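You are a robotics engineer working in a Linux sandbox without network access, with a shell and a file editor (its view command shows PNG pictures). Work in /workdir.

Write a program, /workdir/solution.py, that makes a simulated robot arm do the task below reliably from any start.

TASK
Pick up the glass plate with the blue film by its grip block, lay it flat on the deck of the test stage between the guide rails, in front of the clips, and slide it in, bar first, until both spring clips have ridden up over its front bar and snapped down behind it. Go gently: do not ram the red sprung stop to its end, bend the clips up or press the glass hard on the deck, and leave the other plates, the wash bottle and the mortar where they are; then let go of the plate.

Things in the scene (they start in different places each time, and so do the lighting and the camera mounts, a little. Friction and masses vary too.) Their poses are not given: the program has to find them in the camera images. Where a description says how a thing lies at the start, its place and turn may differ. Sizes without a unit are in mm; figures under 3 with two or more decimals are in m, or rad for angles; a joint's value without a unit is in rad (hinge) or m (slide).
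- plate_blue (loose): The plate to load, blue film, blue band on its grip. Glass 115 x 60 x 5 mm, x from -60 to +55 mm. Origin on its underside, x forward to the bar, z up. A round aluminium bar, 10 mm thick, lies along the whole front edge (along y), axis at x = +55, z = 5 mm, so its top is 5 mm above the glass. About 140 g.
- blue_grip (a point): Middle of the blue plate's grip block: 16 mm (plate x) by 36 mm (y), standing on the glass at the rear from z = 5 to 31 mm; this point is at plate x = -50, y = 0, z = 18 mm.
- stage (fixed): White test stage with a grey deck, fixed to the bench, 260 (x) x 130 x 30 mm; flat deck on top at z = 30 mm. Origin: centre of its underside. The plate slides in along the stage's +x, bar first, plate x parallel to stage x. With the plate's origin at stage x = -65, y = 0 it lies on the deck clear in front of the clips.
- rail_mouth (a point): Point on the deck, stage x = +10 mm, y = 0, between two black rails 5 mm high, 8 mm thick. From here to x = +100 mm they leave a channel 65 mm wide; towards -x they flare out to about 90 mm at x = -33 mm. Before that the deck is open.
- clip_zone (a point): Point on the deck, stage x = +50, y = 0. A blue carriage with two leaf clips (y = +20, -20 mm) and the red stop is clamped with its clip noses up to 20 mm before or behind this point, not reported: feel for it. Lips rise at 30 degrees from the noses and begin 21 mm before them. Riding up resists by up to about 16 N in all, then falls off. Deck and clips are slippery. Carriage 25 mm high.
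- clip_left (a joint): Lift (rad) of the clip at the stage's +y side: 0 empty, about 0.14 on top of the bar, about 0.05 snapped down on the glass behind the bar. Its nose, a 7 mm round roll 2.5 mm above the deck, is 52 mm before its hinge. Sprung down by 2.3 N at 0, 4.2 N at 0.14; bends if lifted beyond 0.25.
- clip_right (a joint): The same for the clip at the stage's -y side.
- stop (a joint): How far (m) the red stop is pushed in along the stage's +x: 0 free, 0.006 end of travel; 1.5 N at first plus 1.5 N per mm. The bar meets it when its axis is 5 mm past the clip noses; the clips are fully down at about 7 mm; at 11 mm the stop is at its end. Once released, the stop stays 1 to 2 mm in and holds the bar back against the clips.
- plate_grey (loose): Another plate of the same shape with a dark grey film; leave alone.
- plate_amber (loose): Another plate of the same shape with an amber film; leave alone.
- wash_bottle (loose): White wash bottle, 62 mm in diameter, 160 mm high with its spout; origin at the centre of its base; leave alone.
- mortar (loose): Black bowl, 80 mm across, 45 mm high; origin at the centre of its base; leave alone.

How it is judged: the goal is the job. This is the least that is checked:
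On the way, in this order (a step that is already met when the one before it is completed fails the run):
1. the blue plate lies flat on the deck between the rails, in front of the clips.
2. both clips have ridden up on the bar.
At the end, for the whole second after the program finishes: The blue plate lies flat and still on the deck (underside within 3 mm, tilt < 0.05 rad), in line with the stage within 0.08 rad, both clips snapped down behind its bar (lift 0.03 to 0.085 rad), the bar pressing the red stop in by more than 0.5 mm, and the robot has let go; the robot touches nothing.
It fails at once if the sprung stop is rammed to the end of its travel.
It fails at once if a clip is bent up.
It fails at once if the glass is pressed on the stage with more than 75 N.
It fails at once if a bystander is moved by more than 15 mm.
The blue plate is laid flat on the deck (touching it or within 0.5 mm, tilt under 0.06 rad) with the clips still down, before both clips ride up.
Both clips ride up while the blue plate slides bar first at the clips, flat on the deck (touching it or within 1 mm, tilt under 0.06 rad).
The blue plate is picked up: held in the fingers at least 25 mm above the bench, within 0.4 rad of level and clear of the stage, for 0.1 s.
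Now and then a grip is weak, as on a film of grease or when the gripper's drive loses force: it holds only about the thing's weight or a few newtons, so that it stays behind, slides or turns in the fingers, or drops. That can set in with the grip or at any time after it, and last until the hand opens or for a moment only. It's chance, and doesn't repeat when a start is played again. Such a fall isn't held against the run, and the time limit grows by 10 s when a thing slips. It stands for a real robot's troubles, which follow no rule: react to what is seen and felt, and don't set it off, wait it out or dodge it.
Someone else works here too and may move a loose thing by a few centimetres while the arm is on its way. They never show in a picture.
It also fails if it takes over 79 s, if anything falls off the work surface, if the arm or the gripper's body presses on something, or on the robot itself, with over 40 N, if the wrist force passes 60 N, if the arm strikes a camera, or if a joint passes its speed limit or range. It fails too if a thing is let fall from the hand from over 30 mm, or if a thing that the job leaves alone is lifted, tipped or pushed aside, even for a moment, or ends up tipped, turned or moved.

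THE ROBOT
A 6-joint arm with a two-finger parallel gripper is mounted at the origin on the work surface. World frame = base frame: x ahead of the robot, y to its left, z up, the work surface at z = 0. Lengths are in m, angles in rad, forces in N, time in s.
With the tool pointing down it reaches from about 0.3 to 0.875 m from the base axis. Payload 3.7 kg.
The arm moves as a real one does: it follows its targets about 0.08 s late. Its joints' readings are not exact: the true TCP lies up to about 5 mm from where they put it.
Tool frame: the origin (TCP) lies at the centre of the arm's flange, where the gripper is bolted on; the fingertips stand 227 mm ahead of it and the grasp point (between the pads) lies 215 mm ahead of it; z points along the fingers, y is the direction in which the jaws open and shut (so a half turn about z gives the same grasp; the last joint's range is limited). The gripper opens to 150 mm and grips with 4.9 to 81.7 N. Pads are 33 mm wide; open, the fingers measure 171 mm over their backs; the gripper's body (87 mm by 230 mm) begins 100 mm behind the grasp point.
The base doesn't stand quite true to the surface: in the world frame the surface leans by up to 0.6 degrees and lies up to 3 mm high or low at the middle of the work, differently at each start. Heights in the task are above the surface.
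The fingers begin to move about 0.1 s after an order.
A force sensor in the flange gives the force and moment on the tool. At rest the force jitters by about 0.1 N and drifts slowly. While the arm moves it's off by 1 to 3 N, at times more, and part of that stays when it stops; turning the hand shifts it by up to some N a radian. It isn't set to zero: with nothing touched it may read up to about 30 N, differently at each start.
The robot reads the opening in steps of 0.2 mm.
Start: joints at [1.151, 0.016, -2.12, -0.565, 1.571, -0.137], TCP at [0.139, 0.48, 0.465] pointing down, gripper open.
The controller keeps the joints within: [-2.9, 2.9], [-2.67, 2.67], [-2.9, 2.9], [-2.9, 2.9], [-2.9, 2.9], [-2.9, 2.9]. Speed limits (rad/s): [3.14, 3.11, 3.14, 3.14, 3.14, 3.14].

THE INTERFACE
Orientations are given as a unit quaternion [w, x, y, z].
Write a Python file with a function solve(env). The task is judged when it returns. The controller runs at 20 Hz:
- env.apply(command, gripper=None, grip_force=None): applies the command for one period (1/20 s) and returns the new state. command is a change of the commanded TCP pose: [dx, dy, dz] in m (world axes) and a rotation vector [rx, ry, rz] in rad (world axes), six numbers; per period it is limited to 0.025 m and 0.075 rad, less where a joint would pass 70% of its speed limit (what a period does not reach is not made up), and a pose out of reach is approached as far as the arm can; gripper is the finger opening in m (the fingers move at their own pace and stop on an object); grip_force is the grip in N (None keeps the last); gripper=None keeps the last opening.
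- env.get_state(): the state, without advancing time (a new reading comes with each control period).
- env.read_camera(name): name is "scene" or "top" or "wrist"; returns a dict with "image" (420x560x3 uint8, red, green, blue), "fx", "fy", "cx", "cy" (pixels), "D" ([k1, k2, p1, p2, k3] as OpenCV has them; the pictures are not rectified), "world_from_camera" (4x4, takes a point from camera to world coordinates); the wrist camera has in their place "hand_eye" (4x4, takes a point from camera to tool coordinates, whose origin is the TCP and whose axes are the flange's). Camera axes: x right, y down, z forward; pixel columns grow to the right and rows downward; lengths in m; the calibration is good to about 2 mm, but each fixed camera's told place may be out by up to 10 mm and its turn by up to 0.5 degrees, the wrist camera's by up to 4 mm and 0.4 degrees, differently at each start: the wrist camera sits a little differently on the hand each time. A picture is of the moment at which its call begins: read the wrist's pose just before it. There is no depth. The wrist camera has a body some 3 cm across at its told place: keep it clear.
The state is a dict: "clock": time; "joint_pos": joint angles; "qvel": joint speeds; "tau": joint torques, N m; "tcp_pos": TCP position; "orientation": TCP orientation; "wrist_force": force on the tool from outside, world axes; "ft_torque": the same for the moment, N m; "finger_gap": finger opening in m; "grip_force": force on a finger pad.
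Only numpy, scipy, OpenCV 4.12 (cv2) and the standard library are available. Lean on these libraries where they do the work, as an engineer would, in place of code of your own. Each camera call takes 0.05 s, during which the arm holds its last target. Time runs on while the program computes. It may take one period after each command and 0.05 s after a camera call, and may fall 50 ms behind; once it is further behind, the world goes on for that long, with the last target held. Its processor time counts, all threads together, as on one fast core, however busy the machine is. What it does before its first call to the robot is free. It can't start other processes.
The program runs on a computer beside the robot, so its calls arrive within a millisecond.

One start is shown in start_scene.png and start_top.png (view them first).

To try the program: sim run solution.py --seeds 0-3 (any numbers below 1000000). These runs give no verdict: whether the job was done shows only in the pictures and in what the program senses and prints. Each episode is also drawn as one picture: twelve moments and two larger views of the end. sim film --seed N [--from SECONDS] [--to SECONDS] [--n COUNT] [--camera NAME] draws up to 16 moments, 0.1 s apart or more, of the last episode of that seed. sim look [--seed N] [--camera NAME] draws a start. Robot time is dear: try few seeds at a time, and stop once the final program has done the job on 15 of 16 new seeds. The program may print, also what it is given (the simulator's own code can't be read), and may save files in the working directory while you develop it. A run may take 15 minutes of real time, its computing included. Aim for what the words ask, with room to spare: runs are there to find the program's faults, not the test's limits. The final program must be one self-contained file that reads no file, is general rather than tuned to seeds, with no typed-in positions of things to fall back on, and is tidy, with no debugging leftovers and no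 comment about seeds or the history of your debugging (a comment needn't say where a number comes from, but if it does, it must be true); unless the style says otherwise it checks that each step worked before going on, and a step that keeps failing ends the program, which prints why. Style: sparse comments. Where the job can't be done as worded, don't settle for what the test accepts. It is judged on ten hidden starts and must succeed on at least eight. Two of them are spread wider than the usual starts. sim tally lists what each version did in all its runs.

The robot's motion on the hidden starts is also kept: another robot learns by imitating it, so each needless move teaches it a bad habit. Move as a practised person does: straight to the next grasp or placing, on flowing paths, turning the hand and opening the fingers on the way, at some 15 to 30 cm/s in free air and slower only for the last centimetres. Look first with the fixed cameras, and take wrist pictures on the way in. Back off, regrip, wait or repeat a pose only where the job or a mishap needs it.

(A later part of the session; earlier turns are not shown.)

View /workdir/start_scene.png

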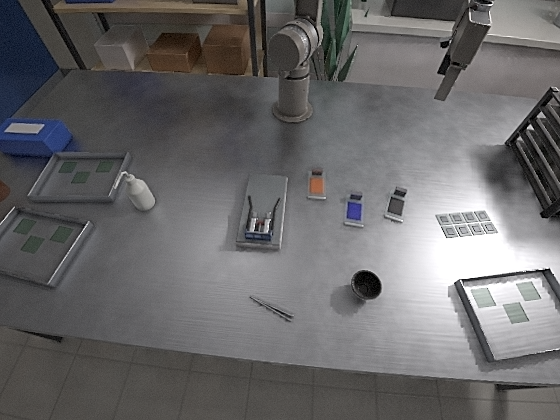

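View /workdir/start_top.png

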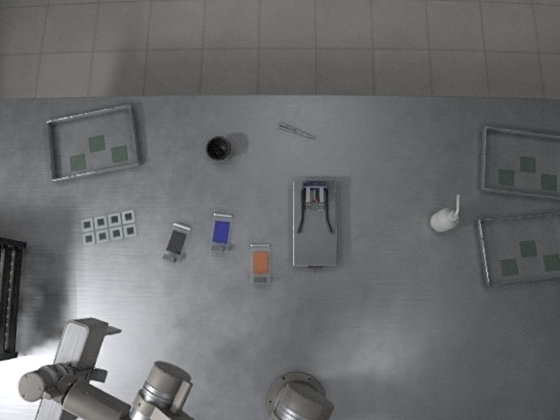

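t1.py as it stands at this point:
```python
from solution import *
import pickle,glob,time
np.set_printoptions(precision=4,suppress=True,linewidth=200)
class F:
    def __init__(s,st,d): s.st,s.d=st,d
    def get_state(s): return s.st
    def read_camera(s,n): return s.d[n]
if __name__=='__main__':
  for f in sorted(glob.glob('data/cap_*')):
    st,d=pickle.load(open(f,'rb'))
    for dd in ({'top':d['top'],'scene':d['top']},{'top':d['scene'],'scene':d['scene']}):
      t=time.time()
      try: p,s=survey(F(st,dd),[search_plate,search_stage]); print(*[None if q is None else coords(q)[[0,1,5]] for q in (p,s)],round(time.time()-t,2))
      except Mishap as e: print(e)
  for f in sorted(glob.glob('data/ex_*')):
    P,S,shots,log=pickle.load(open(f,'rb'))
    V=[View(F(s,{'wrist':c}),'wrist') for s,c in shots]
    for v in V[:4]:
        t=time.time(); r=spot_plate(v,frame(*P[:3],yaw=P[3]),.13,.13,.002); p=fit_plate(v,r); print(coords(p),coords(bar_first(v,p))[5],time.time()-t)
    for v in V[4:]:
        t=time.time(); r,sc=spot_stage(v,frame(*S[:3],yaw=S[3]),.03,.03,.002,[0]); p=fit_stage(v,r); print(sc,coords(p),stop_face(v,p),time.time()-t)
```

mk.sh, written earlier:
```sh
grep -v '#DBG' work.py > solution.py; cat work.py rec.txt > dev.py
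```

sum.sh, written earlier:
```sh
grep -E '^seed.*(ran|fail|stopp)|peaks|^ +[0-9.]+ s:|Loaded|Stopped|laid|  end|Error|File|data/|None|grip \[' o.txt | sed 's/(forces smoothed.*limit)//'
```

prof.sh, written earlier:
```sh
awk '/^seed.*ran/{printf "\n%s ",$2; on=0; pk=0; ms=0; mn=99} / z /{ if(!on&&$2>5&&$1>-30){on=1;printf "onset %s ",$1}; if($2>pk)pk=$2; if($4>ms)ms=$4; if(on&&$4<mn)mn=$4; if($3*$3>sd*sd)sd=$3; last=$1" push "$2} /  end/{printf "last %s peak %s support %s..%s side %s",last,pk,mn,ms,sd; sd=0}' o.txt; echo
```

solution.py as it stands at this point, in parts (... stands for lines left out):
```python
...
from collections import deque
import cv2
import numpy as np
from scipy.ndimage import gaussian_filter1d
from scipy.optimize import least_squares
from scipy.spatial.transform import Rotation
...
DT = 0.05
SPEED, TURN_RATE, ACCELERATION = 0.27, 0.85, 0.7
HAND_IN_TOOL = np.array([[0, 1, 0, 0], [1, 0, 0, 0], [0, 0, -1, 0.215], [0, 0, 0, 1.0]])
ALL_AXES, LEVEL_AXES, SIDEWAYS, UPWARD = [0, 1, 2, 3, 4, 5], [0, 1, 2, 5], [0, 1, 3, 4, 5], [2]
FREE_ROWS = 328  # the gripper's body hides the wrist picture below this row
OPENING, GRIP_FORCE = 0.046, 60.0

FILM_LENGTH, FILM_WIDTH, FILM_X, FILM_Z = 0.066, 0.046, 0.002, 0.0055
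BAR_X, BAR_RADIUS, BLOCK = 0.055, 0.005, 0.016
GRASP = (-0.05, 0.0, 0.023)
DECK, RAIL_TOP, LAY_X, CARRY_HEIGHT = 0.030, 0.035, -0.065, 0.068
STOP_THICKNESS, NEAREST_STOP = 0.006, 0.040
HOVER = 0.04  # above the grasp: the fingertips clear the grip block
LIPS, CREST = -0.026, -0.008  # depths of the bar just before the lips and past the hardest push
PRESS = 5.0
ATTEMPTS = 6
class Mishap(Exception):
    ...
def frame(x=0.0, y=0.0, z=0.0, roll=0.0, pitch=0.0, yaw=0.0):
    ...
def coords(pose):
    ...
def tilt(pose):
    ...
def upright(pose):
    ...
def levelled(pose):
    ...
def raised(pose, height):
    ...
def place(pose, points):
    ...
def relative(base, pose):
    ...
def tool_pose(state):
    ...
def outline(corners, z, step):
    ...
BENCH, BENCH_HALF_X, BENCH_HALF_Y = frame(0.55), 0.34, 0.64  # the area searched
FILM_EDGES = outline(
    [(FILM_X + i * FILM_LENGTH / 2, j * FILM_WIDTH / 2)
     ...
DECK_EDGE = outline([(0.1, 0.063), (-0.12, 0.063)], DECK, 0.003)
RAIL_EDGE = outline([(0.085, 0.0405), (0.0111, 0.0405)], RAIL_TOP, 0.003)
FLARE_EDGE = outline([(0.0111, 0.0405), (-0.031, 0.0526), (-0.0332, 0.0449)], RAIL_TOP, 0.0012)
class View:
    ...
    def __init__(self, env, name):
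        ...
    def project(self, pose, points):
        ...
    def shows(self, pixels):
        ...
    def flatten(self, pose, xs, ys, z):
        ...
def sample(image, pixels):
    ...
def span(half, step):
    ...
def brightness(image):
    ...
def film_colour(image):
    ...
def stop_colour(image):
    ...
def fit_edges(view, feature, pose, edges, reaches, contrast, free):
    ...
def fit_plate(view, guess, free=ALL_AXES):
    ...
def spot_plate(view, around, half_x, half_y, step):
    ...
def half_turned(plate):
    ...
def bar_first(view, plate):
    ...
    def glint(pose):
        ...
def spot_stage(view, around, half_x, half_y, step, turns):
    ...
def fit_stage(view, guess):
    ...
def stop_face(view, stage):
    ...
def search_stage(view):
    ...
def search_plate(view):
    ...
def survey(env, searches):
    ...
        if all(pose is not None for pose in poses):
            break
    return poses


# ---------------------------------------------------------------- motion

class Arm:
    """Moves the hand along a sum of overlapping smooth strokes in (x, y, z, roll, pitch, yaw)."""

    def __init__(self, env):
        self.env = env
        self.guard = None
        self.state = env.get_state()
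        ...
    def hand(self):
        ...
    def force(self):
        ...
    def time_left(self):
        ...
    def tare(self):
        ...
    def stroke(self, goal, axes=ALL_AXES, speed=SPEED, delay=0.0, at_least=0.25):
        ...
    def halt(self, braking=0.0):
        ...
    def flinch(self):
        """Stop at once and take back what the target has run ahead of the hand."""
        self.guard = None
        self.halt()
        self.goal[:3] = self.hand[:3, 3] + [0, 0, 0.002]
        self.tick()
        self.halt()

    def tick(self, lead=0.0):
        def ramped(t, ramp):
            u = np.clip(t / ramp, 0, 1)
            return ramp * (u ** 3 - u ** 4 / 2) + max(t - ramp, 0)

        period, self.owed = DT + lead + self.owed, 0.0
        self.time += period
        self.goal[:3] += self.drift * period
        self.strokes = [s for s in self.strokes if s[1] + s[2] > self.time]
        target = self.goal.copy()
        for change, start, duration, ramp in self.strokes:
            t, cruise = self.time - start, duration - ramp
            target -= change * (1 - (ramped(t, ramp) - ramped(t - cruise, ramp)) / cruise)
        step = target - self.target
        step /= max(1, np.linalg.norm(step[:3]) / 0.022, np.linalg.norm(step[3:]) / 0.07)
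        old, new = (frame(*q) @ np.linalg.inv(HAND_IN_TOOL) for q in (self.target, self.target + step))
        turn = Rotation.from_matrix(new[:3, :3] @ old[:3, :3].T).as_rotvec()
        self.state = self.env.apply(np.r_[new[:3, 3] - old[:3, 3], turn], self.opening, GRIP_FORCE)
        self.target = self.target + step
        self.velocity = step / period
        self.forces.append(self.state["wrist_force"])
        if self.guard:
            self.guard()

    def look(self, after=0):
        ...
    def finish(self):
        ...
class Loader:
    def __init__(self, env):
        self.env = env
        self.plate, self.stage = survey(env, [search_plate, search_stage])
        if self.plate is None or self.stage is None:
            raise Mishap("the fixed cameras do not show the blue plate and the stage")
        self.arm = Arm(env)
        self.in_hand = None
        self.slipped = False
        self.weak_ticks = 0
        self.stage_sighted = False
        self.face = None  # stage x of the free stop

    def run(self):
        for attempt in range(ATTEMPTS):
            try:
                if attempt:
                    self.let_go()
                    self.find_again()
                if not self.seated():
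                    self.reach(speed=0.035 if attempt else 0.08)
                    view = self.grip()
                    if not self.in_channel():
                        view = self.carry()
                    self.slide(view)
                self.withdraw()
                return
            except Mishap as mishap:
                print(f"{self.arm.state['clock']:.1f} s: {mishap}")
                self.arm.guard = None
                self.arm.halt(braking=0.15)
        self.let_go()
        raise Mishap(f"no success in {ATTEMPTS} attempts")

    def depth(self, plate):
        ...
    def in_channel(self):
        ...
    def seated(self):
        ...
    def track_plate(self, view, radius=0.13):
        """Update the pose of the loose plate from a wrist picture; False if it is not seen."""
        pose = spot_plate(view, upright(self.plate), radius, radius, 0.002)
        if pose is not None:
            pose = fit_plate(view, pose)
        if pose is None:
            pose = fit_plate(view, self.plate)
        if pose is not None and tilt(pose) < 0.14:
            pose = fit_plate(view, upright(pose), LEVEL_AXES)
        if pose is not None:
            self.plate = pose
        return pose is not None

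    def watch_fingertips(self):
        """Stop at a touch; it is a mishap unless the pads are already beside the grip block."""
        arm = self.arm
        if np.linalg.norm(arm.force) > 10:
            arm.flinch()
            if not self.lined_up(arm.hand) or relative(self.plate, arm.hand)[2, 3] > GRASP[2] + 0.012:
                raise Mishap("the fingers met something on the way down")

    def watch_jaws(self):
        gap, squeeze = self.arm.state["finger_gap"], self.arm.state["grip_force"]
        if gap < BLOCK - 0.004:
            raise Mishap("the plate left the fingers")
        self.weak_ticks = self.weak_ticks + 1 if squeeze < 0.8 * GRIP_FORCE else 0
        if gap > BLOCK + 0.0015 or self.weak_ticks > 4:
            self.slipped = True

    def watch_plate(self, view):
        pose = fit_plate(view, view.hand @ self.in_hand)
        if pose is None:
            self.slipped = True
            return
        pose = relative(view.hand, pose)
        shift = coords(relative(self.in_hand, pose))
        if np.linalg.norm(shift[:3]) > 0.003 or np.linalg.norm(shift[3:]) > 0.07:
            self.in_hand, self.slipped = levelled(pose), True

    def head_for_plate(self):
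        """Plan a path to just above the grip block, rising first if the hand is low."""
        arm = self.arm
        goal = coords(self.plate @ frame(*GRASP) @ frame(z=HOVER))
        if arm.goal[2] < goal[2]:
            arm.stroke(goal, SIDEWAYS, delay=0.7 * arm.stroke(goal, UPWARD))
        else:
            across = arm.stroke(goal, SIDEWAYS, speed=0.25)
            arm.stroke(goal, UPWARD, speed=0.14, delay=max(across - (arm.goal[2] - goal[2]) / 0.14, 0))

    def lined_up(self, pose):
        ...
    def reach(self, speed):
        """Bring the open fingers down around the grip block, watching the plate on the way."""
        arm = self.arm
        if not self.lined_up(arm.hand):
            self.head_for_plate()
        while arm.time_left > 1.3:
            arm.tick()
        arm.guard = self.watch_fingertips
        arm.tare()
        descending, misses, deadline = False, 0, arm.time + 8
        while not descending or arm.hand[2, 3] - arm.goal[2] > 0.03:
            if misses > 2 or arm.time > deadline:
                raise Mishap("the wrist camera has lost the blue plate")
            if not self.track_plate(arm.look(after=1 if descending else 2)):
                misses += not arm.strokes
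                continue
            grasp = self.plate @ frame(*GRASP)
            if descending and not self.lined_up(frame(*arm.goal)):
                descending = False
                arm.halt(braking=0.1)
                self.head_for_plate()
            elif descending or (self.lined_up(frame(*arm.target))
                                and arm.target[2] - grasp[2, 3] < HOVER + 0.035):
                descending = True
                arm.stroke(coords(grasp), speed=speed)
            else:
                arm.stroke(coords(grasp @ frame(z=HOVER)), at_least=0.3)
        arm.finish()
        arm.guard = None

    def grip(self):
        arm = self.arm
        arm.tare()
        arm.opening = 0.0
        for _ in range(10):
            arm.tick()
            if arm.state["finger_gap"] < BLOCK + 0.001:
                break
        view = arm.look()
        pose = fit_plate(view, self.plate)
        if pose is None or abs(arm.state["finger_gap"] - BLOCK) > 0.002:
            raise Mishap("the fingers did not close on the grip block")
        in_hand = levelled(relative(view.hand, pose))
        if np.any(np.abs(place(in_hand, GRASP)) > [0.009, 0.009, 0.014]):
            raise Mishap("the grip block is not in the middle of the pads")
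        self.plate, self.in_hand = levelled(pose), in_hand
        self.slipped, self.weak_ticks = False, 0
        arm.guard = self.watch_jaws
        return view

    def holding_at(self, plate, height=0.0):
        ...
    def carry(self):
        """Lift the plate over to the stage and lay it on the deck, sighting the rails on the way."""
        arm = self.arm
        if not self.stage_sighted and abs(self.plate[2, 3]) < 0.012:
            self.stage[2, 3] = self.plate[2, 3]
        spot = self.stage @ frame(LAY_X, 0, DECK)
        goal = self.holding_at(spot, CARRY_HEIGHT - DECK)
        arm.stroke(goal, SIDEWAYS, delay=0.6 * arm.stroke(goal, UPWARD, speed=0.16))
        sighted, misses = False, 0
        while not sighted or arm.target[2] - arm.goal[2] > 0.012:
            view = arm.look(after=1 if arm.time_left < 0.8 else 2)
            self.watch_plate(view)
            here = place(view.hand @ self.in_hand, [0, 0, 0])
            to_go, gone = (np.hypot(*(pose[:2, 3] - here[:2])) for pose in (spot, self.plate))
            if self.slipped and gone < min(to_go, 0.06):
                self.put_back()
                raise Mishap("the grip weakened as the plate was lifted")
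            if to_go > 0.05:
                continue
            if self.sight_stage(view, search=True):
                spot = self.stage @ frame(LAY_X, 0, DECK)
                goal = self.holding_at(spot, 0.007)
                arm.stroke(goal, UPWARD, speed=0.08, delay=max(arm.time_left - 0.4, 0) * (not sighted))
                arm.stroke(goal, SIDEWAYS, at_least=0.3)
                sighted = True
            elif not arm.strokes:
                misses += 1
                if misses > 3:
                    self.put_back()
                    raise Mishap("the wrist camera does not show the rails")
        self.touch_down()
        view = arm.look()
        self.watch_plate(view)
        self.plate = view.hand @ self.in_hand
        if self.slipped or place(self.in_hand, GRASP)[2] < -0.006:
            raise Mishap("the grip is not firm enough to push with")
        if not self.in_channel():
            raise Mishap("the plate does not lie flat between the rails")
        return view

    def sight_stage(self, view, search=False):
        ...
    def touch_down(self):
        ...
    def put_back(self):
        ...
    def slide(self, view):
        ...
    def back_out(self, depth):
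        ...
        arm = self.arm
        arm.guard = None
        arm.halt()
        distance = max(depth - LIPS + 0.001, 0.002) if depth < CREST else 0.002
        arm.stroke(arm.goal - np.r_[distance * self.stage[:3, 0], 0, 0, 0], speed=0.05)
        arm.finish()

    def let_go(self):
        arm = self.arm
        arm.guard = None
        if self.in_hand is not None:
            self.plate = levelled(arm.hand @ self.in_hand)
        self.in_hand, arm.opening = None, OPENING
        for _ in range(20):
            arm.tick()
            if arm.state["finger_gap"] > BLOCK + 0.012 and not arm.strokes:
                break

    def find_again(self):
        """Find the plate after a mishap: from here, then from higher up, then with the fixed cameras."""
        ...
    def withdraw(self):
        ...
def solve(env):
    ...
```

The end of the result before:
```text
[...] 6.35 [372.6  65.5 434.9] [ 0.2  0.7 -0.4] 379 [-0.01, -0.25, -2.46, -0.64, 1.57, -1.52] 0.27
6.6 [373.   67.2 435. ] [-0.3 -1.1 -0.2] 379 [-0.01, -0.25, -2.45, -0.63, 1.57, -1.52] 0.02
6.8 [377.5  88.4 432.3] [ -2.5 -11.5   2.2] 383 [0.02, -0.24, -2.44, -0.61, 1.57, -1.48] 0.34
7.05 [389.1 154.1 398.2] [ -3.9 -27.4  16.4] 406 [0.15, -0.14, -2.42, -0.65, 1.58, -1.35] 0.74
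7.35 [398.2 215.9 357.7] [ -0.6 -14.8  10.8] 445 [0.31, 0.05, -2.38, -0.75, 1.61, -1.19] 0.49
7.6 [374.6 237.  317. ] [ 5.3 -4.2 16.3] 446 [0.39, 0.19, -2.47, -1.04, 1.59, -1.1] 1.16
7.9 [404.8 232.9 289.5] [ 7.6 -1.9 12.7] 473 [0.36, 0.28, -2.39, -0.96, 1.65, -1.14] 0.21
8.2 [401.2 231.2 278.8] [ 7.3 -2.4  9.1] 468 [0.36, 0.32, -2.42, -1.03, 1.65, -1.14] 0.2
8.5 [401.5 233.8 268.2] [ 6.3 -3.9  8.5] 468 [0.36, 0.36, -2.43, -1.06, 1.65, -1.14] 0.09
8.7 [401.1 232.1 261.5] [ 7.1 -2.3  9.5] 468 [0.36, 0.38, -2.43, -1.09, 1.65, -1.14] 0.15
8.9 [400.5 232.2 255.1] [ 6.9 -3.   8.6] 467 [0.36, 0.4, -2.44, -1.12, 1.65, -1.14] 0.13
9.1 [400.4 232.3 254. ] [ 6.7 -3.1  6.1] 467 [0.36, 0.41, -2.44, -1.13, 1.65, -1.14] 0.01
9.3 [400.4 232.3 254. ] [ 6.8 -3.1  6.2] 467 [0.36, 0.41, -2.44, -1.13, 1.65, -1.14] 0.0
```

```bash
cd /workdir; python3 - <<'E'
s=open('work.py').read()
def rep(a,b):
    global s
    assert s.count(a)==1,a
    s=s.replace(a,b)
rep('''        step = target - self.target
        step /= max(1, np.linalg.norm(step[:3]) / 0.022, np.linalg.norm(step[3:]) / 0.07)
        old, new = (frame(*q) @ np.linalg.inv(HAND_IN_TOOL) for q in (self.target, self.target + step))
        turn = Rotation.from_matrix(new[:3, :3] @ old[:3, :3].T).as_rotvec()
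        self.state = self.env.apply(np.r_[new[:3, 3] - old[:3, 3], turn], self.opening, GRIP_FORCE)
''','''        # The controller does not make up what it cuts from a command, so stay within its limits.
        target[:2] *= max(1, inner_reach(target[2]) / np.hypot(*target[:2]))
        step = target - self.target
        wanted = self.command(step)
        step /= max(1, np.linalg.norm(wanted[:3]) / 0.023, np.linalg.norm(wanted[3:]) / 0.07)
        self.state = self.env.apply(self.command(step), self.opening, GRIP_FORCE)
''')
rep('''    def tick(self''','''    def command(self, step):
        old, new = (frame(*q) @ np.linalg.inv(HAND_IN_TOOL) for q in (self.target, self.target + step))
        return np.r_[new[:3, 3] - old[:3, 3], Rotation.from_matrix(new[:3, :3] @ old[:3, :3].T).as_rotvec()]

    def tick(self''')
rep('''class Arm:''','''def inner_reach(height):
    """Least distance from the base axis that the elbow's range allows the grasp point."""
    return 0.360 - 0.49 * height


class Arm:''')
rep("tilt(pose) < 0.14:","tilt(pose) < (0.08 if tilt(self.plate) > 0.08 else 0.14):")
rep("GRASP = (-0.05, 0.0, 0.023)","GRASP = (-0.05, 0.0, 0.0245)")
rep("[0.009, 0.009, 0.014]","[0.009, 0.009, 0.013]")
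rep("GRASP[2] + 0.012","GRASP[2] + 0.011")
rep('''    def watch_plate(self''','''    def watch_load(self):
        self.watch_jaws()
        if self.arm.force[2] > 10:
            self.arm.flinch()
            raise Mishap("the plate touched down early")

    def watch_plate(self''')
rep('''        sighted, misses = False, 0
''','''        arm.guard = self.watch_load
        sighted, misses = False, 0
''')
rep('''        arm.tare()
        floor =''','''        arm.guard = self.watch_jaws
        arm.tare()
        floor =''')
rep('''    def let_go(self):
        arm = self.arm
        arm.guard = None
''','''    def let_go(self, rise=0.004):
        """Open the fingers, rising meanwhile so that a fingertip cannot drag the glass."""
        arm = self.arm
        arm.guard = None
''')
rep('''        self.in_hand, arm.opening = None, OPENING
        for _ in range(20):
            arm.tick()
            if arm.state["finger_gap"] > BLOCK + 0.012 and not arm.strokes:
                break
''','''        self.in_hand, arm.opening = None, OPENING
        arm.tick()
        arm.stroke(arm.goal + rise, UPWARD, speed=0.15, at_least=0.15)
        arm.finish()
        for _ in range(10):
            if arm.state["finger_gap"] < BLOCK + 0.012:
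                arm.tick()
''')
rep('''        self.let_go()
        arm.stroke(raised(self.plate @ frame(*GRASP), 0.05), UPWARD, speed=0.15)
        arm.finish()
''','''        self.let_go(rise=0.05)
''')
rep('''        arm = self.arm
        if not self.lined_up(arm.hand):
''','''        arm = self.arm
        x, y, z = place(self.plate, GRASP)
        if np.hypot(x, y) < inner_reach(z) - 0.025:
            raise OutOfReach("the plate lies too close to the robot's base to be gripped")
        if not self.lined_up(arm.hand):
''')
s=s.replace("raise OutOfReach(","raise Mishap(")
open('work.py','w').write(s)
E
inj(){ (cat dev.py; echo "CASES=$1"; cat inj.txt) > inj.py; sim run inj.py --seeds $2 > o.txt; sh sum.sh | grep -v 'stage.*None'; }
sh mk.sh; inj "[('weak',4.9)]" 4; inj "[('drop',2.0)]" 27,28;  sim run dev.py --seeds 30-37 > o.txt; sh sum.sh| grep -v 'stage.*None'; sh prof.sh
```

```text
seed 4: ran (13.2 s)
  peaks : {'wrist_N': 21.44, 'joint_speed': 0.34}
      0.0 s: INJECT weak 4.9
      grip [ 0.0514  0.0002 -0.0234  0.0051  0.0014  0.0018] 0.015753 59.83961641788483
      laid [-0.0639  0.0004  0.0309  0.0008 -0.0035  0.0003] [-1.9221  0.1614 13.1282]
    8.4 s: the grip weakened while pushing
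      grip [ 0.0514  0.0004 -0.0241  0.0003  0.0082  0.002 ] 0.015753 59.876543283462524
      end [0.0079 0.0008 0.0281 0.     0.     0.0018] 0.0009684593840850186 0.0012867918329472205
    Loaded: the plate lies on the deck with its bar against the stop.
    data/run_1799215693816913280.pkl
seed 27: ran (20.0 s, 0.05 s of it while the program computed)
  peaks : {'wrist_N': 25.67, 'joint_speed': 0.46}; upsets: ['plate_blue was moved 32 mm at 0.7 s']
      0.0 s: INJECT drop 2.0
      grip [ 0.0544 -0.0002 -0.0243  0.0107 -0.0096  0.0015] 0.015753 60.00018775463104
    4.8 s: the plate left the fingers
    9.4 s: the fingers did not close on the grip block
    9.9 s: the fingers met something on the way down
    12.7 s: the fingers did not close on the grip block
    15.5 s: the fingers did not close on the grip block
    18.4 s: the fingers did not close on the grip block
    Stopped: no success in 6 attempts.
    data/run_1799215716502596199.pkl
seed 28: ran (14.6 s)
  peaks : {'wrist_N': 3.25, 'joint_speed': 0.52}
      0.0 s: INJECT drop 2.0
      grip [ 0.0501 -0.0004 -0.0242 -0.0033 -0.0053 -0.0002] 0.015753 59.99695658683777
    5.2 s: the plate left the fingers
    7.8 s: the fingers did not close on the grip block
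    9.1 s: the fingers did not close on the grip block
    10.3 s: the fingers did not close on the grip block
    11.7 s: the fingers did not close on the grip block
    12.9 s: the fingers did not close on the grip block
    Stopped: no success in 6 attempts.
    data/run_1799215708061881929.pkl
seed 30: ran (10.7 s, 0.05 s of it while the program computed)
  peaks : {'wrist_N': 21.78, 'joint_speed': 0.4}
      grip [ 0.0514 -0.0008 -0.0243 -0.001  -0.0049  0.0006] 0.015753 59.99977469444275
      laid [-0.0633  0.0002  0.0328  0.0005 -0.0049  0.0003] [-2.6098  0.9035 19.8448]
      end [ 0.0165  0.0008  0.0311  0.      0.     -0.0045] -0.00024286979991106072 0.0008550261242161739
    Loaded: the plate lies on the deck with its bar against the stop.
    data/run_1799215739853487346.pkl
seed 31: ran (15.21 s, 0.06 s of it while the program computed)
  peaks : {'wrist_N': 25.27, 'joint_speed': 0.27}; upsets: ['plate_blue was moved 18 mm at 1.9 s']
      grip [ 0.0549 -0.0009 -0.0246  0.0069 -0.0104 -0.0046] 0.015753 59.98332381248474
      laid [-0.0639  0.0003  0.0281  0.0009 -0.0029  0.0001] [-2.4467  0.6296 10.4199]
    7.2 s: the grip is not firm enough to push with
      grip [ 0.055  -0.0012 -0.0247  0.0105 -0.0134 -0.0029] 0.015753 59.98618125915527
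      end [0.0114 0.0002 0.0299 0.     0.     0.0017] -0.0001696219516386932 0.00034316862675842774
    Loaded: the plate lies on the deck with its bar against the stop.
    data/run_1799215737415651375.pkl
seed 32: ran (11.22 s, 0.07 s of it while the program computed)
  peaks : {'wrist_N': 21.8, 'joint_speed': 0.33}
      grip [ 0.0509 -0.0014 -0.0252 -0.0048 -0.0011 -0.0037] 0.015753 59.9834543466568
      laid [-0.0641  0.0003  0.0299  0.0011 -0.0028  0.0001] [-2.8695  0.9272 11.9733]
      end [ 0.0118  0.0004  0.0289  0.      0.     -0.0017] 0.0002138584138172278 5.9996447243415574e-05
    Loaded: the plate lies on the deck with its bar against the stop.
    data/run_1799215738033132698.pkl
seed 33: ran (11.2 s)
  peaks : {'wrist_N': 23.58, 'joint_speed': 0.29}; upsets: ['plate_blue was moved 18 mm at 1.9 s']
      grip [ 0.0513 -0.0005 -0.0233  0.0065  0.0074 -0.005 ] 0.015753 59.81219708919525
      laid [-0.064   0.0002  0.0316  0.0004 -0.003  -0.0002] [-1.9514  1.536  11.7812]
      end [0.0071 0.0005 0.0279 0.     0.     0.004 ] 0.0006542962449488238 0.0015048338090575264
    Loaded: the plate lies on the deck with its bar against the stop.
    data/run_1799215739102629392.pkl
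seed 34: ran (11.1 s)
  peaks : {'wrist_N': 22.35, 'joint_speed': 0.27}
      grip [ 0.0501 -0.0006 -0.0245 -0.0009 -0.0006  0.0001] 0.015753 59.96949791908264
      laid [-0.0638  0.0002  0.0302  0.0005 -0.0037  0.0002] [-3.1315  0.8122 16.0708]
      end [ 0.0029  0.0008  0.0283  0.      0.     -0.0017] 0.0003482197389197139 0.0009450104454867825
    Loaded: the plate lies on the deck with its bar against the stop.
    data/run_1799215750053754012.pkl
seed 35: ran (10.9 s)
  peaks : {'wrist_N': 20.85, 'joint_speed': 0.61}; upsets: ['plate_blue was moved 22 mm at 0.8 s']
      grip [ 0.0521 -0.0001 -0.0246  0.0069  0.0042  0.0047] 0.015753 59.972838163375854
      laid [-0.0639 -0.0002  0.0283 -0.0005 -0.0031  0.    ] [-2.9703  1.4693 15.3012]
      end [-0.0098  0.0003  0.0288  0.      0.      0.001 ] 0.00046881002137048183 0.0015490159918422064
    Loaded: the plate lies on the deck with its bar against the stop.
    data/run_1799215750917943535.pkl
seed 36: ran (11.3 s)
  peaks : {'wrist_N': 20.55, 'joint_speed': 0.3}
      grip [ 0.0527  0.0004 -0.0234  0.0062  0.0058  0.0008] 0.015753 59.852328300476074
      laid [-0.0642  0.0002  0.031  -0.0002 -0.0025  0.0006] [-1.2578  0.9675  9.7552]
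      end [0.0129 0.0008 0.0277 0.     0.     0.0084] 0.000653706330945733 0.0020322722798049586
    Loaded: the plate lies on the deck with its bar against the stop.
    data/run_1799215751300328664.pkl
seed 37: ran (10.6 s)
  peaks : {'wrist_N': 23.46, 'joint_speed': 0.34}
      grip [ 0.0507 -0.001  -0.025  -0.0122  0.0014 -0.0029] 0.015753 59.92240369319916
      laid [-0.0641  0.0002  0.0316  0.0007 -0.0026  0.    ] [-2.2921  0.8019 10.95  ]
      end [-0.0034  0.001   0.0288  0.      0.      0.0012] 6.252337963283394e-05 0.0009750912987490645
    Loaded: the plate lies on the deck with its bar against the stop.
    data/run_1799215751790316162.pkl

30: onset -20.7 last 1.2 push 5.2 peak 14.0 support 4.8..19.8 side 1.1
31: onset -21.7 last -0.0 push 5.6 peak 17.4 support 4.5..18.5 side 1.0
32: onset -21.3 last 0.4 push 2.2 peak 14.8 support 3.9..17.9 side -0.9
33: onset -19.7 last 2.3 push 2.7 peak 16.2 support 3.3..19.1 side 1.2
34: onset -20.1 last 1.3 push 6.6 peak 15.2 support 3.6..18.2 side 1.7
35: onset -19.5 last 2.1 push 2.3 peak 14.3 support 4.7..16.2 side 2.2
36: onset -18.9 last 2.8 push 5.7 peak 12.6 support 2.2..17.7 side 1.3
37: onset -21.1 last 1.0 push 6.3 peak 16.8 support 4.1..18.1 side 1.1
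```

```bash
cd /workdir; awk "/^seed 31:/,/data/" o.txt | grep -E 'plate [0-9]| s:' | tail -12; python3 - <<'E'
import pickle,glob,numpy as np,cv2
np.set_printoptions(precision=1,suppress=True,linewidth=200)
ims=[]
for f,ts in (('data/run_1799215716502596199.pkl',(8.2,9.4,12.7)),('data/run_1799215708061881929.pkl',(5.6,7.0,7.8)),('data/run_1799215737415651375.pkl',(7.2,7.7,8.5))):
    log,shots=pickle.load(open(f,'rb'))
    for t in ts:
        s=min([s for s in shots if s[0]=='wrist'],key=lambda s:abs(s[1]['clock']-t)); ims.append(s[2]['image'][:345,:,::-1]); print(s[1]['clock'],s[1]['finger_gap'])
    p=shots[0][1]['tcp_pos'].copy()
    for i,(c,g,s) in enumerate(log):
      p+=c[:3]
      if i%4==0 and 6.5<s['clock']<10: print(round(s['clock'],2),p*1e3,(s['tcp_pos']-p)*1e3,round(s['finger_gap']*1e3,1),s['wrist_force'])
cv2.imwrite('a.png',np.vstack([np.hstack(ims[i:i+3]) for i in range(0,9,3)]))
E
```

View /workdir/a.png

```text
      plate 3.06 [ 0.5746  0.1952 -0.0004  0.      0.      0.1396]
    7.2 s: the grip is not firm enough to push with
      plate 8.41 [ 0.5461 -0.1051  0.0276  0.      0.     -0.0193]
      plate 8.56 [ 0.546  -0.105   0.028   0.      0.     -0.0182]
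      plate 8.71 [ 0.546  -0.1051  0.0277  0.      0.     -0.0192]
      plate 8.86 [ 0.546  -0.1051  0.0278  0.      0.     -0.0213]
      plate 9.01 [ 0.546  -0.1051  0.0278  0.      0.     -0.0206]
      plate 9.16 [ 0.546  -0.1051  0.0279  0.      0.     -0.0194]
      plate 9.31 [ 0.5459 -0.1052  0.028   0.      0.     -0.0206]
      plate 9.46 [ 0.5459 -0.1051  0.0282  0.      0.     -0.0207]
      plate 9.61 [ 0.5459 -0.1051  0.0282  0.      0.     -0.0207]
      plate 9.76 [ 0.5458 -0.1051  0.0284  0.      0.     -0.0203]
8.2 0.04602
9.4 0.0035399999999999997
12.65 0.0035399999999999997
6.65 [373.7  69.7 434.9] [-0.9 -3.2 -0.6] 46.0 [-1.8 -0.6  1.1]
6.9 [383.2 108.4 418.7] [ -3.9 -16.4   9.7] 46.0 [-1.2 -1.6  1.6]
7.15 [396.3 165.9 382.6] [ -4.7 -18.9  11.3] 46.0 [-1.9 -1.8  2.7]
7.4 [407.6 212.4 343.2] [ -3.5 -13.3  14.7] 46.0 [-1.  -0.9  3.1]
7.7 [410.8 217.  305.3] [-0.3  1.5  9.7] 46.0 [-2.4 -1.  -0.1]
8.0 [410.8 217.  286. ] [0.  0.8 1.5] 46.0 [-1.9 -0.5  1.2]
8.3 [407.3 218.2 274.8] [ 0.3 -0.6  3.2] 46.0 [-1.  -0.6  1.1]
8.5 [408.5 219.5 267.8] [-0.3 -0.3  2.9] 46.0 [-1.1 -0.9  1.2]
8.7 [408.  219.8 260.9] [0.7 0.1 3.6] 46.0 [-1.5 -0.5  1.3]
8.9 [407.6 220.1 255.5] [0.2 0.1 1.8] 46.0 [-1.4 -0.7  0.5]
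9.1 [407.6 220.1 255.2] [0.3 0.2 0.8] 46.0 [-2.2 -1.1  5.7]
9.3 [407.6 220.1 255.2] [0.2 0.3 1. ] 18.2 [-4.7 -1.1 19.1]
9.55 [407.6 220.1 256. ] [0.6 0.8 1.4] 0.5 [-2.   0.3 17.5]
9.75 [407.6 220.1 259.2] [-0.4  0.3  0. ] 28.3 [-1.6 -0.6  2. ]
5.5 0.038055
6.35 0.04602
7.75 0.0033629999999999997
6.55 [481.1   9.7 277.5] [0.3 1.  2.6] 46.0 [-3.3  2.3  7.1]
6.75 [479.7   9.3 270.9] [-0.1 -0.3  3.5] 46.0 [-3.7  2.4  7.5]
6.95 [478.3   9.3 264. ] [-0.  -0.2  3.2] 46.0 [-3.8  2.   7.1]
7.15 [476.9   9.2 257.4] [-0.1 -0.2  2.9] 46.0 [-3.3  2.3  7.5]
7.35 [476.6   9.2 255.9] [-0.7 -0.2  0.3] 46.0 [-3.3  2.1  6.7]
7.55 [476.6   9.2 255.9] [-0.6 -0.2  0.4] 35.0 [-3.4  1.8  7. ]
7.75 [476.6   9.2 255.9] [-0.6 -0.2  0.4] 3.4 [-3.7  2.   6.8]
8.0 [476.6   9.2 259.9] [-0.9 -0.2 -2.3] 11.3 [-3.5  1.8  6.4]
8.25 [476.6   9.2 259.9] [-0.6 -0.2  1.2] 45.0 [-4.2  2.7  6.3]
8.5 [475.8   8.9 257.9] [0.3 0.  2.8] 46.0 [-4.3  2.8  6.3]
8.7 [474.8   8.5 255.6] [-0.6 -0.2  0.2] 46.0 [-3.7  1.8  5.8]
8.9 [474.8   8.5 255.6] [-0.7 -0.3  0. ] 26.9 [-3.6  2.2  6.8]
9.15 [474.8   8.5 255.6] [-0.7 -0.3  0.1] 0.5 [-3.6  2.3  7. ]
9.35 [474.8   8.5 259.6] [-0.7 -0.3 -0.3] 19.6 [-4.1  2.1  6.4]
9.6 [474.8   8.5 259.6] [-0.5 -0.3  1.4] 45.7 [-3.6  1.9  6.2]
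9.85 [476.2   8.6 256.4] [-1.5 -0.4  3.2] 46.0 [-4.1  2.5  7.1]
7.1583 0.015753
7.5083 0.041949
8.5583 0.04602
6.66 [ 490.5 -102.9  274.5] [0.1 0.3 1.8] 15.8 [-5.1 -1.7 -0.7]
6.86 [ 490.5 -102.9  272.3] [0.1 0.2 1.5] 15.8 [-4.6 -2.3 -0.6]
7.06 [ 490.5 -102.9  270.1] [0.1 0.2 1.6] 15.8 [-5.3 -1.6  1.9]
7.31 [ 490.5 -102.9  272.5] [ 0.2  0.1 -1. ] 15.8 [-3.9 -2.3  2.4]
7.51 [ 490.5 -102.9  275.8] [-0.2  0.3  0.4] 41.9 [-4.6 -1.7  0.8]
7.76 [ 490.5 -102.9  292.6] [ -0.3   0.3 -11.9] 46.0 [-4.2 -2.2 -0.6]
7.96 [ 490.5 -102.9  328.2] [  0.    0.2 -12.4] 46.0 [-4.3 -1.8  1.2]
8.16 [ 490.5 -102.9  334.9] [0.2 0.1 2.9] 46.0 [-5.1 -1.5  1.2]
8.41 [ 490.5 -102.9  334.9] [0.2 0.1 0.4] 46.0 [-5.2 -1.9  0.5]
8.71 [ 491.  -103.   329.1] [-0.2  0.2  4. ] 46.0 [-5.9 -2.   0.8]
9.01 [ 491.8 -103.1  318.5] [-0.3  0.   3.9] 46.0 [-5.8 -2.1  0.8]
9.31 [ 492.6 -103.4  308.1] [-0.3  0.   4.1] 46.0 [-4.9 -1.7  1.2]
9.61 [ 493.4 -103.5  297.9] [-0.2 -0.   4.1] 46.0 [-5.3 -1.8  0.2]
9.91 [ 494.2 -103.7  288.5] [-0.1  0.2  3.3] 46.0 [-4.3 -2.1 -0.1]
```

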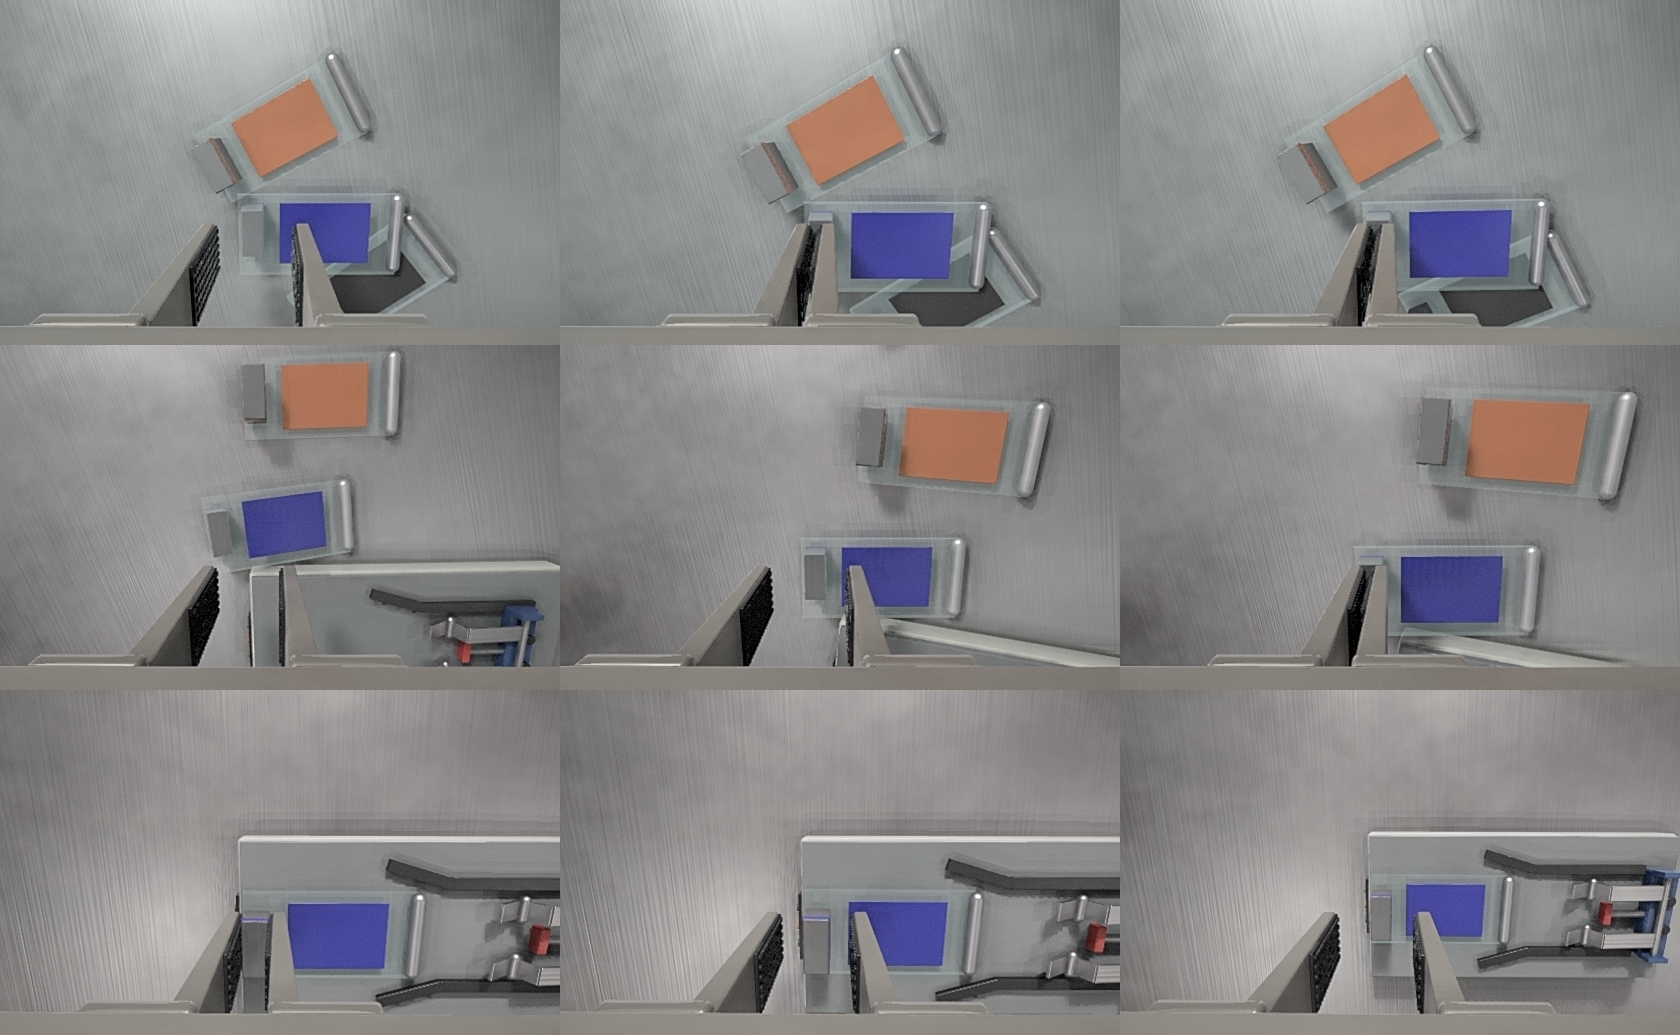

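```bash
cd /workdir; cat > t6.py <<'E'
from work import *
from t1 import F
import pickle,glob,sys
np.set_printoptions(precision=4,suppress=True,linewidth=200)
for f in sorted(glob.glob('data/run_*')):
    log,shots=pickle.load(open(f,'rb')); W=[(s,c) for n,s,c in shots if n=='wrist']
    for (s0,c0),(s,c) in zip(W,W[1:]):
        if .0155<s0['finger_gap']<.0165 and s['finger_gap']>.025 and np.linalg.norm(s['tcp_pos']-s0['tcp_pos'])<.008:
            v0,v=View(F(s0,{'wrist':c0}),'wrist'),View(F(s,{'wrist':c}),'wrist')
            P=fit_plate(v0,v0.hand@frame(.051,0,-.023))
            if P is None: continue
            P=upright(P); print(f[-8:-4],s['clock'],s['finger_gap'])
            r,g,b=cv2.split(v.image)
            for name,G,free in(('spot',spot_plate(v,P,.25,.25,.002),ALL_AXES),('p6',P,ALL_AXES),('p4',P,LEVEL_AXES)):
                if G is None: print('  nospot'); continue
                p,e=fit_edges(v,b-(r+g)/2,G,FILM_EDGES,(10,5,2,2),3.,free)
                print('  ',name,coords(relative(P,p)),[round((e[FILM_EDGES[:,3:5]@n>.9]<.7).mean(),2).item() for n in((1,0),(0,1),(0,-1),(-1,0))])
E
python3 t6.py
```

```text
3725 7.825 0.045488999999999995
   spot [-0.0008  0.0007 -0.0005  0.0176  0.0004  0.0037] [1.0, 1.0, 0.61, 1.0]
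   p6 [-0.0008  0.0007 -0.0005  0.0176  0.0004  0.0037] [1.0, 1.0, 0.61, 1.0]
   p4 [-0.0007  0.0005 -0.0009  0.      0.      0.0039] [1.0, 1.0, 0.64, 1.0]
0755 7.75 0.045488999999999995
   spot [ 0.0021 -0.      0.0004  0.0189 -0.0026 -0.0181] [1.0, 1.0, 0.66, 0.17]
   p6 [ 0.0021 -0.      0.0004  0.0187 -0.0028 -0.018 ] [1.0, 1.0, 0.66, 0.17]
   p4 [ 0.0025 -0.0006 -0.0008  0.      0.     -0.0188] [1.0, 1.0, 0.66, 0.13]
6561 6.5 0.041949
   spot [-0.0013  0.0012  0.003   0.035  -0.0131  0.0053] [1.0, 1.0, 0.66, 0.6]
   p6 [-0.0013  0.0012  0.003   0.035  -0.0131  0.0053] [1.0, 1.0, 0.66, 0.6]
   p4 [-0.0004  0.0002  0.0005  0.      0.     -0.0002] [1.0, 1.0, 0.66, 0.23]
1375 7.5083 0.041949
   spot [-0.0016  0.0014  0.0022  0.0383 -0.0285 -0.0004] [1.0, 1.0, 0.61, 0.8]
   p6 [-0.0016  0.0014  0.0022  0.0383 -0.0285 -0.0004] [1.0, 1.0, 0.61, 0.8]
   p4 [-0.0016  0.0011  0.0024  0.      0.     -0.0086] [1.0, 1.0, 0.07, 0.83]
```

```bash
cd /workdir; cat > t7.py <<'E'
from work import *
from t1 import F
import pickle,glob
def glint(view,pose):
    strip = brightness(view.flatten(pose, BAR_X + span(0.012, 0.001), span(0.026, 0.002), 0.008))
    parts = np.array([part.mean(1) for part in np.array_split(strip, 5, axis=1)])
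    return (2 * parts[:, 6:-6] - parts[:, :-12] - parts[:, 12:]).min(0).max()
seen=set(); out=[]
for f in sorted(glob.glob('data/run_*')):
    log,shots=pickle.load(open(f,'rb')); n,s,c=shots[0]; k=round(c['world_from_camera'][0,3],6)
    if k in seen: continue
    seen.add(k); v=View(F(s,{n:c}),n); p=spot_plate(v,BENCH,.34,.64,.002); S=search_stage(v)
    w=[View(F(s,{n:c}),n) for n,s,c in shots if n=='wrist'][3]; q=spot_plate(w,p,.13,.13,.002)
    print(coords(p)[[0,1,5]].round(2),coords(S)[[0,1,5]].round(2),'top %.2f %.2f wrist %.2f %.2f  col %.2f sc %.2f'%(glint(v,p),glint(v,half_turned(p)),glint(w,q),glint(w,half_turned(q)),film_colour(v.flatten(p,span(.02,.002),span(.01,.002),.005)).mean(),spot_stage(v,S,.003,.003,.003,[.04])[1]))
E
python3 t7.py
```

```text
[0.61 0.13 0.  ] [ 0.6  -0.08 -0.31] top 0.62 0.03 wrist 0.87 -0.00  col 0.48 sc 0.47
[0.56 0.13 0.  ] [ 0.58 -0.15  0.06] top 0.28 0.01 wrist 0.76 0.10  col 0.45 sc 0.43
[0.56 0.31 0.24] [ 0.57 -0.17  0.27] top 0.89 0.05 wrist 1.36 -0.03  col 0.43 sc 0.47
[0.54 0.29 0.32] [ 0.61 -0.1  -0.24] top 0.44 0.03 wrist 0.90 0.06  col 0.44 sc 0.47
[0.54 0.36 0.14] [ 0.62 -0.09 -0.24] top 0.27 -0.04 wrist 0.69 0.17  col 0.43 sc 0.46
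[ 0.56  0.33 -0.12] [ 0.63  0.01 -0.13] top 0.51 0.03 wrist 0.88 0.17  col 0.40 sc 0.43
[ 0.61  0.06 -0.28] [ 0.62 -0.13 -0.15] top 0.72 0.05 wrist 1.00 0.01  col 0.48 sc 0.46
[0.53 0.43 0.  ] [ 0.6  -0.05 -0.08] top 1.05 -0.03 wrist 1.23 0.04  col 0.42 sc 0.47
[ 0.49  0.02 -0.35] [ 0.57 -0.13  0.16] top 0.57 -0.02 wrist 0.95 -0.01  col 0.45 sc 0.45
[ 0.47  0.15 -0.2 ] [ 0.55 -0.21 -0.22] top 0.49 -0.02 wrist 0.86 -0.01  col 0.42 sc 0.46
[0.57 0.21 0.2 ] [ 0.61 -0.2   0.18] top 0.30 0.01 wrist 0.78 0.07  col 0.43 sc 0.43
[0.43 0.33 0.14] [ 0.48 -0.1  -0.29] top 0.12 -0.08 wrist 0.68 0.03  col 0.43 sc 0.45
[ 0.6   0.28 -0.59] [ 0.63 -0.01 -0.19] top 0.31 -0.14 wrist 0.89 0.06  col 0.44 sc 0.45
[ 0.62  0.25 -0.06] [ 0.63 -0.12 -0.15] top 0.05 0.03 wrist 0.99 0.05  col 0.32 sc 0.44
[ 0.59  0.29 -0.24] [ 0.6  -0.08 -0.09] top 0.40 -0.09 wrist 0.75 0.14  col 0.39 sc 0.47
[0.5  0.31 0.  ] [ 0.54 -0.16 -0.25] top 0.03 -0.04 wrist 0.51 0.01  col 0.31 sc 0.38
[ 0.51  0.05 -0.21] [ 0.52 -0.21  0.21] top 0.45 -0.04 wrist 0.62 0.10  col 0.46 sc 0.47
[ 0.55  0.07 -0.14] [ 0.61 -0.08 -0.09] top 0.74 0.08 wrist 1.03 0.02  col 0.44 sc 0.47
[0.53 0.33 0.  ] [ 0.5  -0.05 -0.27] top 0.30 0.02 wrist 0.95 0.10  col 0.41 sc 0.45
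[0.47 0.21 0.38] [ 0.59 -0.18 -0.28] top 0.57 0.00 wrist 1.07 0.04  col 0.38 sc 0.46
[0.58 0.39 0.2 ] [ 0.61 -0.11  0.03] top 0.18 -0.04 wrist 0.70 0.06  col 0.43 sc 0.44
[ 0.54  0.11 -0.36] [ 0.57 -0.04 -0.27] top 0.43 -0.06 wrist 0.96 -0.00  col 0.40 sc 0.47
[0.56 0.31 0.  ] [ 0.61 -0.06 -0.25] top 0.47 -0.07 wrist 0.82 0.04  col 0.41 sc 0.46
[0.47 0.17 0.38] [ 0.51 -0.17  0.08] top 0.36 -0.07 wrist 0.65 -0.03  col 0.45 sc 0.47
[ 0.55  0.08 -0.17] [ 0.59 -0.05 -0.02] top 0.45 -0.01 wrist 0.88 -0.00  col 0.43 sc 0.45
[ 0.59  0.18 -0.08] [ 0.46 -0.27 -0.08] top 0.40 0.05 wrist 0.84 0.09  col 0.39 sc 0.43
[0.42 0.43 0.  ] [ 0.51 -0.18 -0.11] top 0.01 -0.17 wrist 0.54 0.01  col 0.42 sc 0.47
[0.41 0.38 0.24] [ 0.48 -0.28  0.13] top 0.28 -0.08 wrist 0.55 0.11  col 0.37 sc 0.43
[ 0.51  0.37 -0.32] [ 0.56 -0.11 -0.28] top 0.76 -0.14 wrist 0.86 0.01  col 0.44 sc 0.46
[0.59 0.18 0.14] [ 0.63 -0.11 -0.03] top 0.41 -0.05 wrist 0.69 0.02  col 0.46 sc 0.47
[ 0.57  0.14 -0.29] [ 0.55 -0.14 -0.12] top 0.72 -0.06 wrist 0.80 -0.01  col 0.45 sc 0.47
[0.55 0.17 0.09] [ 0.56 -0.21 -0.18] top 0.43 -0.11 wrist 0.60 0.01  col 0.45 sc 0.48
[0.43 0.4  0.22] [ 0.5  -0.08  0.05] top 0.90 -0.01 wrist 0.56 0.03  col 0.39 sc 0.47
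[0.59 0.11 0.05] [ 0.54 -0.09  0.08] top 0.60 0.06 wrist 0.92 -0.00  col 0.42 sc 0.46
[0.41 0.35 0.67] [ 0.53 -0.07  0.27] top 0.68 0.03 wrist 0.97 0.15  col 0.33 sc 0.45
[0.59 0.01 0.  ] [ 0.57 -0.15 -0.06] top 0.49 0.02 wrist 0.59 0.18  col 0.44 sc 0.45
[0.54 0.1  0.28] [ 0.6  -0.07  0.12] top 0.77 -0.01 wrist 0.90 -0.01  col 0.48 sc 0.47
```

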